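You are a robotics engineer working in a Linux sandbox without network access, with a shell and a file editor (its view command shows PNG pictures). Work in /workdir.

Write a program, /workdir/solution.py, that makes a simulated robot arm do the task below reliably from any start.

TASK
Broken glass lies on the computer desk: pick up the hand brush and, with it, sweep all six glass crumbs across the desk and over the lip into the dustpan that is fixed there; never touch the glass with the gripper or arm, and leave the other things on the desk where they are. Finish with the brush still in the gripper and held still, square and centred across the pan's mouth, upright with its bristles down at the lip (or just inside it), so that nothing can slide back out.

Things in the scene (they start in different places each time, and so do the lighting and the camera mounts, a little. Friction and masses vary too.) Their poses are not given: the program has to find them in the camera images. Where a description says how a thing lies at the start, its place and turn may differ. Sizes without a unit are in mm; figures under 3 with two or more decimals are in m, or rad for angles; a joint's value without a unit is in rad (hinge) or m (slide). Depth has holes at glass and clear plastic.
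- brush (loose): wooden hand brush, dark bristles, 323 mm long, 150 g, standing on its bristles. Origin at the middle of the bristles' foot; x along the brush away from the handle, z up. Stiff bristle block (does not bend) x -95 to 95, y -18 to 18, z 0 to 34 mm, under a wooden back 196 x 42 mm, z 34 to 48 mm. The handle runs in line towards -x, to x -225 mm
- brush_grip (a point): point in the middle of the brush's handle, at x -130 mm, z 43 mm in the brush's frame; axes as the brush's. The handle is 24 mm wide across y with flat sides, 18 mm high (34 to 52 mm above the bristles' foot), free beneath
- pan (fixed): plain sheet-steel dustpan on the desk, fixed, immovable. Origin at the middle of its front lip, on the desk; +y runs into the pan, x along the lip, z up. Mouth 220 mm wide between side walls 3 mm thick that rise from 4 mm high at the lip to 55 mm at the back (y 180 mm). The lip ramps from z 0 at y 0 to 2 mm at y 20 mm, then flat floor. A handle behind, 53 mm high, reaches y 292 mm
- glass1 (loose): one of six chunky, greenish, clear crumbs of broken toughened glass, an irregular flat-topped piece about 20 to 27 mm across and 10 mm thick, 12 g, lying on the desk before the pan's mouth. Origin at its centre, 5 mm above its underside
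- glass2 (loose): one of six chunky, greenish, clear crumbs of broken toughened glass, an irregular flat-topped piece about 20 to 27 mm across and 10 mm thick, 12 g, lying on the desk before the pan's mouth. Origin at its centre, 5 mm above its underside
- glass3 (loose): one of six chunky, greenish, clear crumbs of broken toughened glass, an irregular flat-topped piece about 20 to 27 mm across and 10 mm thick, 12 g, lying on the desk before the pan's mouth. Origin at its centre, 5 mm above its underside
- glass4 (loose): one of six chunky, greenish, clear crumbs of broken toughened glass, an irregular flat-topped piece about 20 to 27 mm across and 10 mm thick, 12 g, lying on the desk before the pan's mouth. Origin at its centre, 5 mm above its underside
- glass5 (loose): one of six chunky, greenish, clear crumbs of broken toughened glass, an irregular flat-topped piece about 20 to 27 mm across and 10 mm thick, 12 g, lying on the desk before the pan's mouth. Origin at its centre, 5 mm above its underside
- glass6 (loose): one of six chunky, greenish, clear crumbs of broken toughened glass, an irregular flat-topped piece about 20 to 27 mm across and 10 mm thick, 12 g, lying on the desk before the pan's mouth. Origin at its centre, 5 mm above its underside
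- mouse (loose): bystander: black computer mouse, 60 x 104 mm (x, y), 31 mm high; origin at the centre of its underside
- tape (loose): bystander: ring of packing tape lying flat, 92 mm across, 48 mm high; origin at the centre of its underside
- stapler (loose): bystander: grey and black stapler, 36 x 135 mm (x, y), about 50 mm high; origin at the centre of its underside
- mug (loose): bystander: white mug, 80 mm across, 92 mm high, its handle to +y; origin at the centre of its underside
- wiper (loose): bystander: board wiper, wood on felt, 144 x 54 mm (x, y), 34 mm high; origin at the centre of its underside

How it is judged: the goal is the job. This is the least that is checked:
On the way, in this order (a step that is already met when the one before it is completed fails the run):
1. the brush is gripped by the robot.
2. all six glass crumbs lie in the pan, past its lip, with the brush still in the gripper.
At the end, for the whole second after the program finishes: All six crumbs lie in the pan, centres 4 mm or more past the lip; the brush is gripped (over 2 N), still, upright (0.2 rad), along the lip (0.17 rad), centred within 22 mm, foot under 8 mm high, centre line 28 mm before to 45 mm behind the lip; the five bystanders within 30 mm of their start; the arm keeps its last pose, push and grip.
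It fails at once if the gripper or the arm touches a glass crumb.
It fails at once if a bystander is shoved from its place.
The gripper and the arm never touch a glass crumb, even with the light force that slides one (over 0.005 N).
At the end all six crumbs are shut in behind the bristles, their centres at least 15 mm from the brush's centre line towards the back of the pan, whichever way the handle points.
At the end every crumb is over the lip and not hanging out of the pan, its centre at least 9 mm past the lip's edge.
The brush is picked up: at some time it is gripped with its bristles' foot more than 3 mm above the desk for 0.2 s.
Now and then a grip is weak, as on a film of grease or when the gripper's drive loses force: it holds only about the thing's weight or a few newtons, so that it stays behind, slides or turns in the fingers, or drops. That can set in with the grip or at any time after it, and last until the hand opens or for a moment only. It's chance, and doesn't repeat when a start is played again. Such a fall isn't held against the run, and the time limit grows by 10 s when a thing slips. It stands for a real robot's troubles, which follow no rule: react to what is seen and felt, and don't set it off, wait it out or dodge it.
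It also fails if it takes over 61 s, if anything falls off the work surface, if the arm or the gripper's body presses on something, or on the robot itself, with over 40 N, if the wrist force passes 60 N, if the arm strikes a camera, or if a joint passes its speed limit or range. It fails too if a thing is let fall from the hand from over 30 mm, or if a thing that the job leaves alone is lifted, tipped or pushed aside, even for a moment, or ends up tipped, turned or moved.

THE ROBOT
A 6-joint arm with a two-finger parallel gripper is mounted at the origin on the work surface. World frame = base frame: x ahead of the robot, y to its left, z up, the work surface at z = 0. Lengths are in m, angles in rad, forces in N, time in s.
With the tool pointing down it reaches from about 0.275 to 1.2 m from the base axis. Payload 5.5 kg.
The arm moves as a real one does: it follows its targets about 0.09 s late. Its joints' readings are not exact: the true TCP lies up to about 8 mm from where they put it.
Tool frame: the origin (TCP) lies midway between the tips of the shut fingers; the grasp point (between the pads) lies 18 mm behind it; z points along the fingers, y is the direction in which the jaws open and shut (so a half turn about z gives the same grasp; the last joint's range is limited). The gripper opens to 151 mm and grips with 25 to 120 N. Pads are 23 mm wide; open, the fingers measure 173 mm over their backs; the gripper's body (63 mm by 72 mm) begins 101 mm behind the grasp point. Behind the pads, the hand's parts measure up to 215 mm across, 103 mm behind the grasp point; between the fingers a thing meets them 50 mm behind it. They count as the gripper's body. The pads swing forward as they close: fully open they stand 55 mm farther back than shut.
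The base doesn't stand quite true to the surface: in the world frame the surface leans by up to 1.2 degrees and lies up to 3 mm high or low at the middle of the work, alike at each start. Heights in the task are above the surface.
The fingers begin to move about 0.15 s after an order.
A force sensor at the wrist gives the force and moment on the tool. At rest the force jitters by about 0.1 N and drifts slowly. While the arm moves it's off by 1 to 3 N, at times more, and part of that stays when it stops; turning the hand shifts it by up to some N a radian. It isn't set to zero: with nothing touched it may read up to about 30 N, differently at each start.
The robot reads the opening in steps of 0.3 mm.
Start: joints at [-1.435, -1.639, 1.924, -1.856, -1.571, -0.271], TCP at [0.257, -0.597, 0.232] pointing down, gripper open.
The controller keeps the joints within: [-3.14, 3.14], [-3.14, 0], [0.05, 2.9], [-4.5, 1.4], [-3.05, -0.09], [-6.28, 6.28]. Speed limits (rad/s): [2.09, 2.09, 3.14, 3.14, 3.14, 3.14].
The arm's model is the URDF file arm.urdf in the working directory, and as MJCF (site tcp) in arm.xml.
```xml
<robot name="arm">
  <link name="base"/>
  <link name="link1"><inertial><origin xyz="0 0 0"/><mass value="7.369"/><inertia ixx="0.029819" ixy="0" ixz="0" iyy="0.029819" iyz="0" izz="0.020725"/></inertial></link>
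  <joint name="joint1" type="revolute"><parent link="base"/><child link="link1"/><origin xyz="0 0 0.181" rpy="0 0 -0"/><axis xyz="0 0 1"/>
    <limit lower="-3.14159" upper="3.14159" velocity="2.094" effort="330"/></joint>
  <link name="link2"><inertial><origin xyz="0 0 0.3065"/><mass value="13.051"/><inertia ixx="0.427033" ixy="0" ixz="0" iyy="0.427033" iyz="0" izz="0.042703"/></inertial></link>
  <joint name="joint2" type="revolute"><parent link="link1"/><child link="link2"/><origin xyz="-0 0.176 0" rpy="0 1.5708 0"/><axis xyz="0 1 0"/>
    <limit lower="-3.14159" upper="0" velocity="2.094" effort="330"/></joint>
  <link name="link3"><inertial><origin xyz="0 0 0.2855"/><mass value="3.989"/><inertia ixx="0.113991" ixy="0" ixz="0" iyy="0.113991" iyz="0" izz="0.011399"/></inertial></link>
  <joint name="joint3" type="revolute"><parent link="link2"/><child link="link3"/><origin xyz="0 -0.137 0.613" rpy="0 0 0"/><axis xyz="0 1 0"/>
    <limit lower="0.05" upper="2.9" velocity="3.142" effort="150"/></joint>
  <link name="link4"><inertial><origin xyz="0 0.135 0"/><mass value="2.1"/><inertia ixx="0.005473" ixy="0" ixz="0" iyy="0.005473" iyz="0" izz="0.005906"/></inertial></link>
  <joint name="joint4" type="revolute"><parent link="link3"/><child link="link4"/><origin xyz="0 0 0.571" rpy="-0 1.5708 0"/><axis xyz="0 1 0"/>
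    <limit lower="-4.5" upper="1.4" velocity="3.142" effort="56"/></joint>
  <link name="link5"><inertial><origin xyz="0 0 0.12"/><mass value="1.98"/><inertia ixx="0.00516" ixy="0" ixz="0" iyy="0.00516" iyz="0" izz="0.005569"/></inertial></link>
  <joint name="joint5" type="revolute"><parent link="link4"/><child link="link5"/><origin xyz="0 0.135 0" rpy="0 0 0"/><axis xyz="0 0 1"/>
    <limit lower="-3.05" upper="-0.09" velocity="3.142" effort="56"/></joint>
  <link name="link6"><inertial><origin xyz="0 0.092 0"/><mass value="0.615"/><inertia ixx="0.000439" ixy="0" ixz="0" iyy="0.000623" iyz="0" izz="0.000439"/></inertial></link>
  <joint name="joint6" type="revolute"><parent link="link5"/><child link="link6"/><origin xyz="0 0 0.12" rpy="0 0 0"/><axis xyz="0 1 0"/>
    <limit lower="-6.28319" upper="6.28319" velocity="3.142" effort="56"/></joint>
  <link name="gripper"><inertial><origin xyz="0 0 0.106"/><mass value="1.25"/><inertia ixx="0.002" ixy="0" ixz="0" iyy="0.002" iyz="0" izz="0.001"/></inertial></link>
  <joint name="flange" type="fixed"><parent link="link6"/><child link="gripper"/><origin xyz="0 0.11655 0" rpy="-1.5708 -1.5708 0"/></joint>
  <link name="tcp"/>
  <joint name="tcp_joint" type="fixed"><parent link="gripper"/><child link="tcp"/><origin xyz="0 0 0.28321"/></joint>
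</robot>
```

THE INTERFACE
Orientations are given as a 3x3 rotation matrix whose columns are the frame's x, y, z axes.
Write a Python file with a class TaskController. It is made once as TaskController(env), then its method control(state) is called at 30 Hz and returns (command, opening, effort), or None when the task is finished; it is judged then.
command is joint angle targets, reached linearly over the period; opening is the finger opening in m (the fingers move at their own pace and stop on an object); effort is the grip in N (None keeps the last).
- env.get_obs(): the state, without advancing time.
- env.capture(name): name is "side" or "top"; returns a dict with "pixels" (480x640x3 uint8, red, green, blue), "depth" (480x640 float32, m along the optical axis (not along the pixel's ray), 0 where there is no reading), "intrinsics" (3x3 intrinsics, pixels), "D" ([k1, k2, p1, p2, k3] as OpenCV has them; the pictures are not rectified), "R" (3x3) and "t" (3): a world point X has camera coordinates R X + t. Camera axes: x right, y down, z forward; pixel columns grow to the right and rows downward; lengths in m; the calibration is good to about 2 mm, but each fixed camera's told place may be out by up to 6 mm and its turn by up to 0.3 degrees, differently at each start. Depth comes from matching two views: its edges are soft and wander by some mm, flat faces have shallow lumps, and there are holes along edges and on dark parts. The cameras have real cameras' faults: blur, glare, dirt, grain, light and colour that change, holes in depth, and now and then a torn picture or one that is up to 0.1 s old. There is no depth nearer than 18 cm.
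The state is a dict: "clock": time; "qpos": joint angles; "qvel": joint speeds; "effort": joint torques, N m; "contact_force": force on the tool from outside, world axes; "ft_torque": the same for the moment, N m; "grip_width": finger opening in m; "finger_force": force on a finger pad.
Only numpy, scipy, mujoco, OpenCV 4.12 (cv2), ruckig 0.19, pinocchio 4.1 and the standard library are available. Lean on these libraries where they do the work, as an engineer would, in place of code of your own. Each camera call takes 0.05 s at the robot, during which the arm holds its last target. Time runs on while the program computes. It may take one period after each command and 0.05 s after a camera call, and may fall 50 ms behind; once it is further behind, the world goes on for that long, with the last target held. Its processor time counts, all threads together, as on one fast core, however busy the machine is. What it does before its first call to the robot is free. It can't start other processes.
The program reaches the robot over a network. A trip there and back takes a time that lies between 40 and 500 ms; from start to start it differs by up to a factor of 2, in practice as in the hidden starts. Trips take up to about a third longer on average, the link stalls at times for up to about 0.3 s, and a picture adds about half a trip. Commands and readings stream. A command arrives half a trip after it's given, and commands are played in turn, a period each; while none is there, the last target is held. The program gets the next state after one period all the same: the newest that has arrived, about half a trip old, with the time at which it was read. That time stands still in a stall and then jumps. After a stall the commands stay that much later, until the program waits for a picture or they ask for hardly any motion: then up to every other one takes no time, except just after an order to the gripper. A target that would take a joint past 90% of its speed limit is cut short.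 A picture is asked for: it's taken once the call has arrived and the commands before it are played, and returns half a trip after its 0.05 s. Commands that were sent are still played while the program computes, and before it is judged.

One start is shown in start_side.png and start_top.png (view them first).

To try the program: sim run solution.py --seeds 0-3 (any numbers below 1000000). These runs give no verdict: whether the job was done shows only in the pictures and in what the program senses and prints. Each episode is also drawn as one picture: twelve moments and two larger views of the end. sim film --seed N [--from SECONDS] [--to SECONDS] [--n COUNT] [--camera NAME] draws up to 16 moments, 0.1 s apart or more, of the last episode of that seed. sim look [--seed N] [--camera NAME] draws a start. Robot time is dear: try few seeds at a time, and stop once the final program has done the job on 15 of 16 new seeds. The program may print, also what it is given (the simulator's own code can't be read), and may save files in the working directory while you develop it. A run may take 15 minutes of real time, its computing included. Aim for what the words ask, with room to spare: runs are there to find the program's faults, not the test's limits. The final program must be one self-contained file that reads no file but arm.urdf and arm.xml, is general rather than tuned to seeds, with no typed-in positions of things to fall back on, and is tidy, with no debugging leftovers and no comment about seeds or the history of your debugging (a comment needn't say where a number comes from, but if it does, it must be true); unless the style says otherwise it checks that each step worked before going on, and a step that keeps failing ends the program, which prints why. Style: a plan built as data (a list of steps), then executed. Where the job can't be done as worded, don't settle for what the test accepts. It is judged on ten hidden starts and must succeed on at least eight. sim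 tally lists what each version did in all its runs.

View /workdir/start_side.png

View /workdir/start_top.png

```bash
cd /workdir; ls -la; cat arm.xml; sim --help; sim run --help; nproc
```

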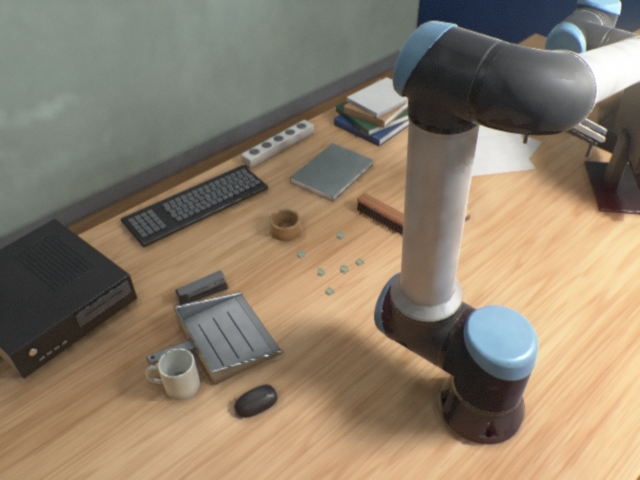

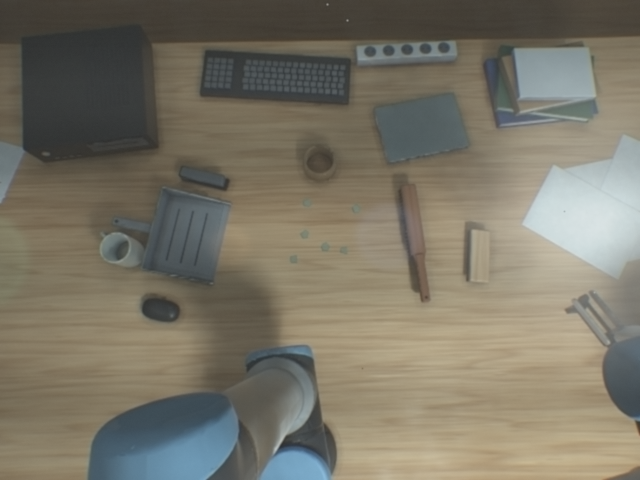

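```text
total 676
drwxr-xr-x  3 agent agent   4096 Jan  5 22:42 .
drwxr-xr-x 23 root  root    4096 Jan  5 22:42 ..
-rw-r--r--  1 agent agent   2863 Jan  1  1970 arm.urdf
-rw-r--r--  1 agent agent   1917 Jan  1  1970 arm.xml
drwxr-xr-x  2 agent agent   4096 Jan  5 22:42 pics
-rw-r--r--  1 agent agent 387979 Jan  1  1970 start_side.png
-rw-r--r--  1 agent agent 282593 Jan  1  1970 start_top.png
<mujoco model="arm">
  <compiler angle="radian" eulerseq="XYZ"/>
  <worldbody>
    <body name="link1" pos="0 0 0.181" euler="0 0 -0">
      <joint name="joint1" axis="0 0 1" range="-3.14159 3.14159" armature="7.42"/>
      <inertial pos="0 0 0" mass="7.369" fullinertia="0.029819 0.029819 0.020725 0 0 0"/>
      <body name="link2" pos="-0 0.176 0" euler="0 1.5708 0">
        <joint name="joint2" axis="0 1 0" range="-3.14159 0" armature="7.43"/>
        <inertial pos="0 0 0.3065" mass="13.051" fullinertia="0.427033 0.427033 0.042703 0 0 0"/>
        <body name="link3" pos="0 -0.137 0.613" euler="0 0 0">
          <joint name="joint3" axis="0 1 0" range="0.05 2.9" armature="2.79"/>
          <inertial pos="0 0 0.2855" mass="3.989" fullinertia="0.113991 0.113991 0.011399 0 0 0"/>
          <body name="link4" pos="0 0 0.571" euler="-0 1.5708 0">
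            <joint name="joint4" axis="0 1 0" range="-4.5 1.4" armature="0.85"/>
            <inertial pos="0 0.135 0" mass="2.1" fullinertia="0.005473 0.005473 0.005906 0 0 0"/>
            <body name="link5" pos="0 0.135 0" euler="0 0 0">
              <joint name="joint5" axis="0 0 1" range="-3.05 -0.09" armature="0.842"/>
              <inertial pos="0 0 0.12" mass="1.98" fullinertia="0.00516 0.00516 0.005569 0 0 0"/>
              <body name="link6" pos="0 0 0.12" euler="0 0 0">
                <joint name="joint6" axis="0 1 0" range="-6.28319 6.28319" armature="0.833"/>
                <inertial pos="0 0.092 0" mass="0.615" fullinertia="0.000439 0.000623 0.000439 0 0 0"/>
                <body name="gripper" pos="0 0.11655 0" euler="-1.5708 -1.5708 0">
                  <inertial pos="0 0 0.106" mass="1.25" diaginertia="0.002 0.002 0.001"/>
                  <site name="tcp" pos="0 0 0.28321"/>
                </body>
              </body>
            </body>
          </body>
        </body>
      </body>
    </body>
  </worldbody>
</mujoco>usage: sim [-h] {run,look,film,tally} ...

positional arguments:
  {run,look,film,tally}

options:
  -h, --help            show this help message and exit
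usage: sim run [-h] [--seeds SEEDS] [--film] program

positional arguments:
  program

options:
  -h, --help     show this help message and exit
  --seeds SEEDS
  --film
4
```

```bash
cd /workdir; sim look --help; sim film --help; for s in 1 2 3 4 5 6 7 8 9; do sim look --seed $s --camera top; done; ls pics; python -c "import matplotlib; print('mpl')"; which python
```

```text
usage: sim look [-h] [--seed SEED] [--camera CAMERA]

options:
  -h, --help       show this help message and exit
  --seed SEED
  --camera CAMERA
usage: sim film [-h] [--seed SEED] [--from START] [--to STOP] [--n N]
                [--camera CAMERA]

options:
  -h, --help       show this help message and exit
  --seed SEED
  --from START
  --to STOP
  --n N
  --camera CAMERA
picture: /workdir/pics/look_1.png
picture: /workdir/pics/look_2.png
picture: /workdir/pics/look_3.png
picture: /workdir/pics/look_4.png
picture: /workdir/pics/look_5.png
picture: /workdir/pics/look_6.png
picture: /workdir/pics/look_7.png
picture: /workdir/pics/look_8.png
picture: /workdir/pics/look_9.png
look_1.png
look_2.png
look_3.png
look_4.png
look_5.png
look_6.png
look_7.png
look_8.png
look_9.png
/bin/python
Traceback (most recent call last):
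  File "<string>", line 1, in <module>
    import matplotlib; print('mpl')
    ^^^^^^^^^^^^^^^^^
ModuleNotFoundError: No module named 'matplotlib'
```

```bash
cd /workdir; python -c "
import cv2,numpy as np
I=[cv2.imread(f'pics/look_{i}.png') for i in range(1,10)];print(I[0].shape)
cv2.imwrite('m.png',np.vstack([np.hstack(I[i:i+3]) for i in (0,3,6)]))"
```

View /workdir/m.png

```text
(480, 640, 3)
```

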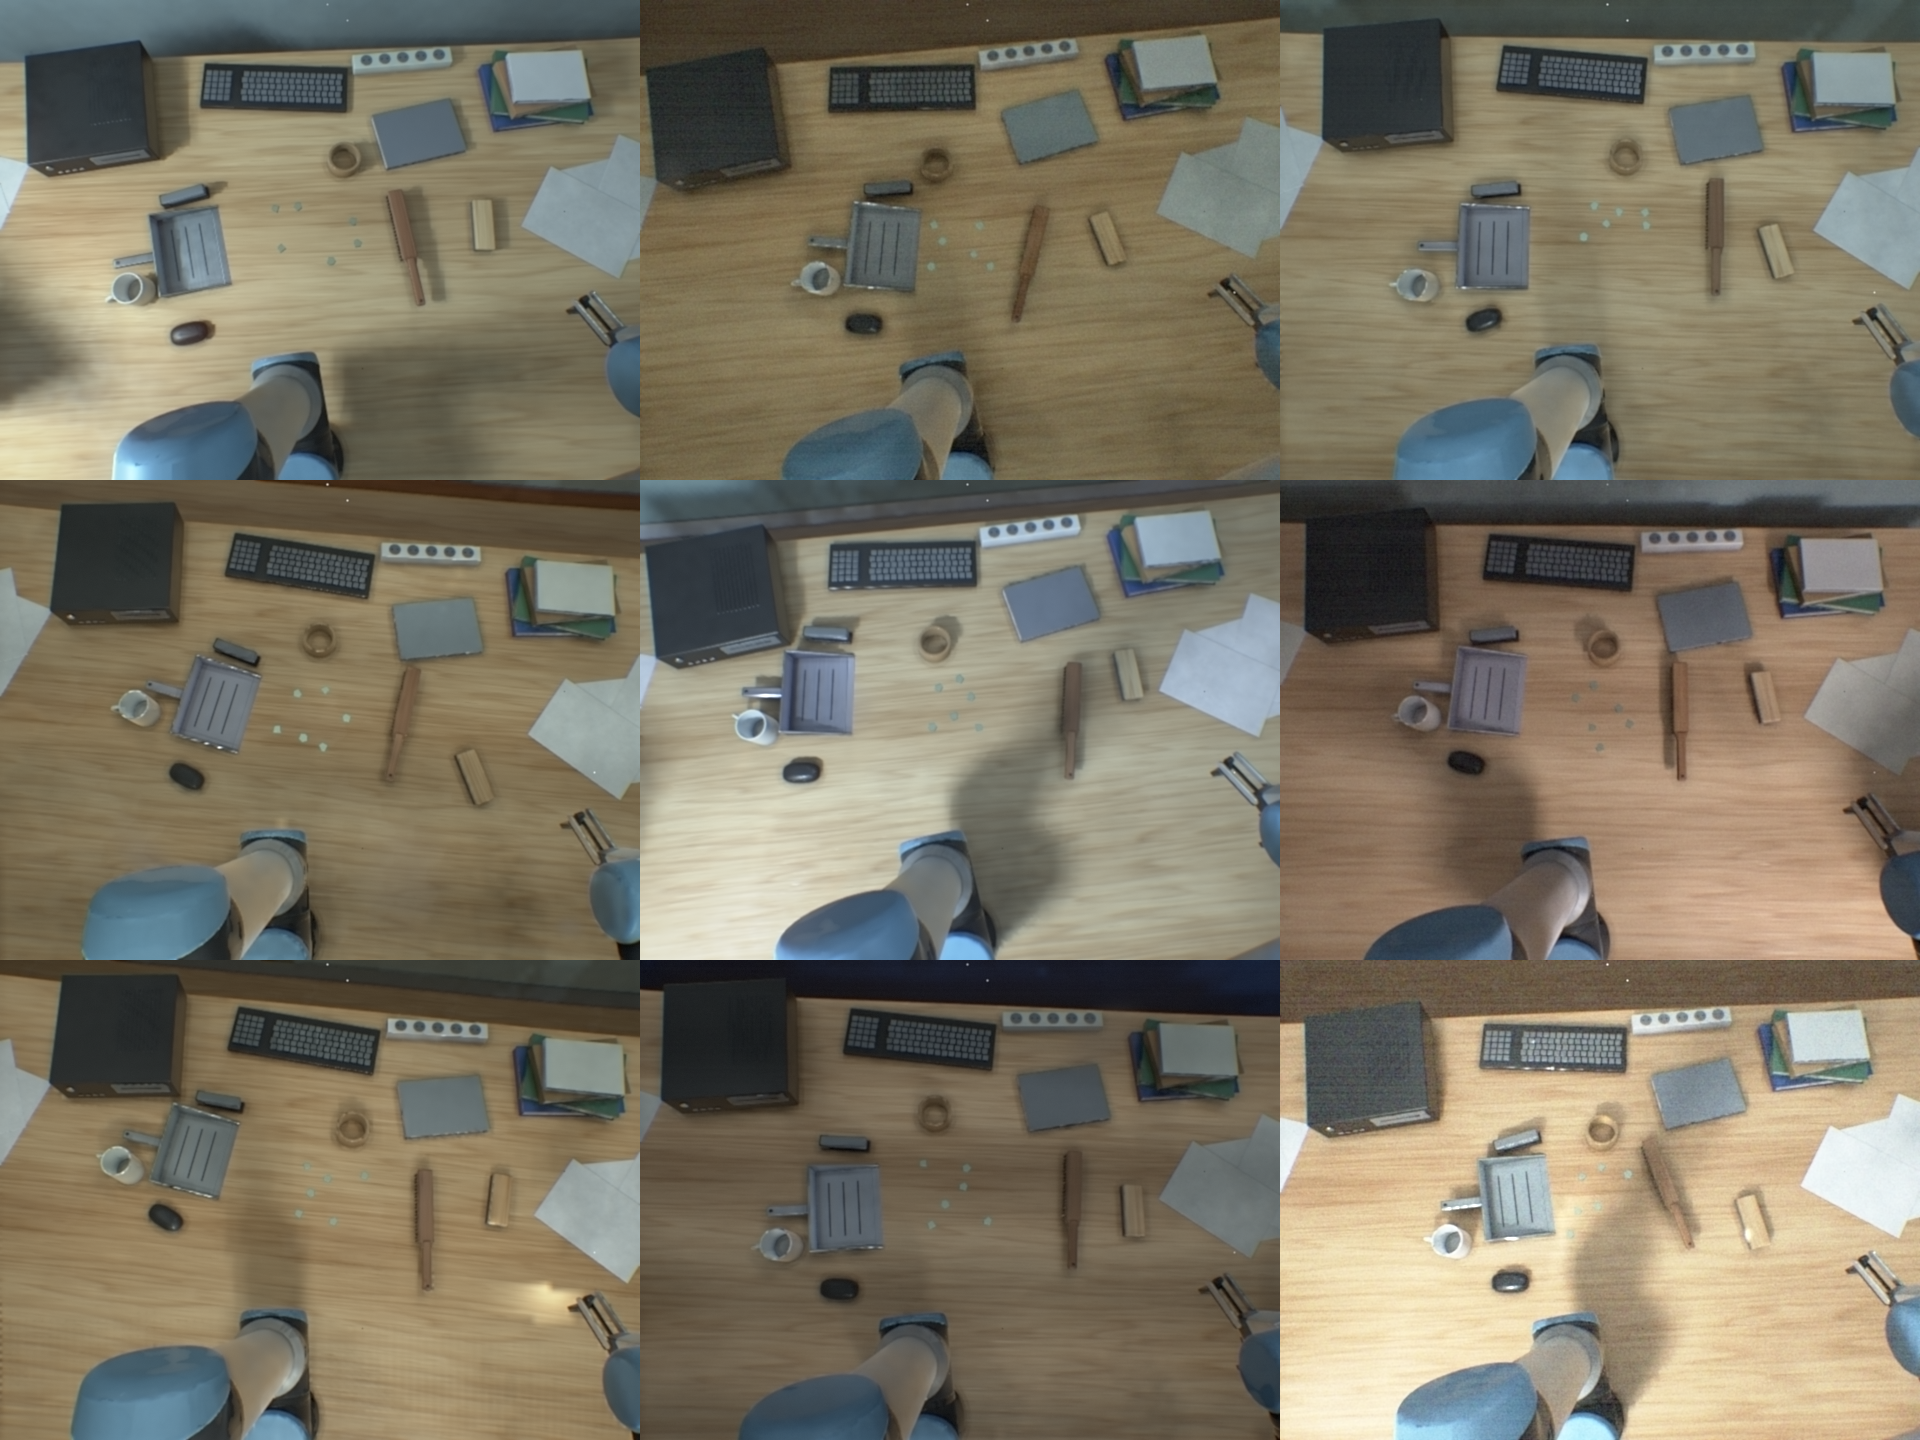

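```bash
cd /workdir; mkdir -p data; cat > grab.py <<'E'
import pickle,time,os,numpy as np
class TaskController:
    def __init__(s,env): s.env=env
    def control(s,st):
        F=[];T=[st['clock']]
        for n in ['top']*4+['side']*3:
            F.append((n,s.env.capture(n)));T.append(s.env.get_obs()['clock'])
        k='%d'%(time.time()*1000)+'_%d'%int(abs(F[0][1]['t'][0])*1e6)
        pickle.dump((st,F),open(f'data/{k}.pkl','wb'))
        print('KEY',k,np.round(T,2)); 
        return None
E
time sim run grab.py --seeds 0-15 | tee grab.log; ls data
```

```text
seed 0: ran (2.2 s)
  peaks (forces smoothed over 0.04 s; joint_speed as a share of its limit): {'wrist_N': 0.05, 'joint_speed': 0.0}
  printed:
    KEY 1799214739110_49949 [0.   0.11 0.24 0.36 0.48 0.6  0.72 0.88]
seed 1: ran (2.17 s)
  peaks (forces smoothed over 0.04 s; joint_speed as a share of its limit): {'wrist_N': 0.05, 'joint_speed': 0.0}
  printed:
    KEY 1799214738541_26631 [0.   0.1  0.22 0.35 0.48 0.6  0.72 0.84]
seed 2: ran (2.36 s)
  peaks (forces smoothed over 0.04 s; joint_speed as a share of its limit): {'wrist_N': 0.05, 'joint_speed': 0.0}
  printed:
    KEY 1799214738577_3815 [0.   0.22 0.35 0.49 0.62 0.77 0.9  1.03]
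seed 3: ran (2.34 s)
  peaks (forces smoothed over 0.04 s; joint_speed as a share of its limit): {'wrist_N': 0.05, 'joint_speed': 0.0}
  printed:
    KEY 1799214738492_49907 [0.   0.12 0.28 0.42 0.56 0.72 0.86 1.01]
seed 4: ran (2.43 s)
  peaks (forces smoothed over 0.04 s; joint_speed as a share of its limit): {'wrist_N': 0.05, 'joint_speed': 0.0}
  printed:
    KEY 1799214744896_93175 [0.   0.12 0.28 0.45 0.61 0.77 0.93 1.09]
seed 5: ran (2.57 s)
  peaks (forces smoothed over 0.04 s; joint_speed as a share of its limit): {'wrist_N': 0.05, 'joint_speed': 0.0}
  printed:
    KEY 1799214745025_1792 [0.   0.11 0.48 0.62 0.77 0.92 1.08 1.23]
seed 6: ran (2.22 s)
  peaks (forces smoothed over 0.04 s; joint_speed as a share of its limit): {'wrist_N': 0.05, 'joint_speed': 0.0}
  printed:
    KEY 1799214744891_72737 [0.   0.1  0.26 0.39 0.52 0.64 0.76 0.89]
seed 7: ran (2.13 s)
  peaks (forces smoothed over 0.04 s; joint_speed as a share of its limit): {'wrist_N': 0.05, 'joint_speed': 0.0}
  printed:
    KEY 1799214745582_98993 [0.   0.1  0.21 0.32 0.45 0.57 0.69 0.82]
seed 8: ran (2.14 s)
  peaks (forces smoothed over 0.04 s; joint_speed as a share of its limit): {'wrist_N': 0.05, 'joint_speed': 0.0}
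  printed:
    KEY 1799214750862_84692 [0.   0.11 0.22 0.35 0.47 0.58 0.71 0.82]
seed 9: ran (2.3 s)
  peaks (forces smoothed over 0.04 s; joint_speed as a share of its limit): {'wrist_N': 0.05, 'joint_speed': 0.0}
  printed:
    KEY 1799214751676_30697 [0.   0.12 0.25 0.39 0.55 0.68 0.84 0.97]
seed 10: ran (2.22 s)
  peaks (forces smoothed over 0.04 s; joint_speed as a share of its limit): {'wrist_N': 0.05, 'joint_speed': 0.0}
  printed:
    KEY 1799214752309_80787 [0.   0.1  0.23 0.37 0.49 0.63 0.76 0.89]
seed 11: ran (2.35 s)
  peaks (forces smoothed over 0.04 s; joint_speed as a share of its limit): {'wrist_N': 0.05, 'joint_speed': 0.0}
  printed:
    KEY 1799214753638_75023 [0.   0.11 0.25 0.41 0.57 0.72 0.87 1.02]
seed 12: ran (2.29 s)
  peaks (forces smoothed over 0.04 s; joint_speed as a share of its limit): {'wrist_N': 0.05, 'joint_speed': 0.0}
  printed:
    KEY 1799214758511_15196 [0.   0.11 0.25 0.4  0.54 0.68 0.83 0.96]
seed 13: ran (2.39 s)
  peaks (forces smoothed over 0.04 s; joint_speed as a share of its limit): {'wrist_N': 0.05, 'joint_speed': 0.0}
  printed:
    KEY 1799214759190_44870 [0.   0.11 0.28 0.42 0.6  0.75 0.91 1.06]
seed 14: ran (2.35 s)
  peaks (forces smoothed over 0.04 s; joint_speed as a share of its limit): {'wrist_N': 0.05, 'joint_speed': 0.0}
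  printed:
    KEY 1799214759351_71604 [0.   0.12 0.28 0.41 0.57 0.72 0.87 1.02]
seed 15: ran (2.27 s)
  peaks (forces smoothed over 0.04 s; joint_speed as a share of its limit): {'wrist_N': 0.05, 'joint_speed': 0.0}
  printed:
    KEY 1799214760758_58450 [0.   0.11 0.24 0.39 0.53 0.66 0.8  0.93]
16 run
1799214738492_49907.pkl
1799214738541_26631.pkl
1799214738577_3815.pkl
1799214739110_49949.pkl
1799214744891_72737.pkl
1799214744896_93175.pkl
1799214745025_1792.pkl
1799214745582_98993.pkl
1799214750862_84692.pkl
1799214751676_30697.pkl
1799214752309_80787.pkl
1799214753638_75023.pkl
1799214758511_15196.pkl
1799214759190_44870.pkl
1799214759351_71604.pkl
1799214760758_58450.pkl

real	0m29.011s
user	0m0.027s
sys	0m0.018s
```

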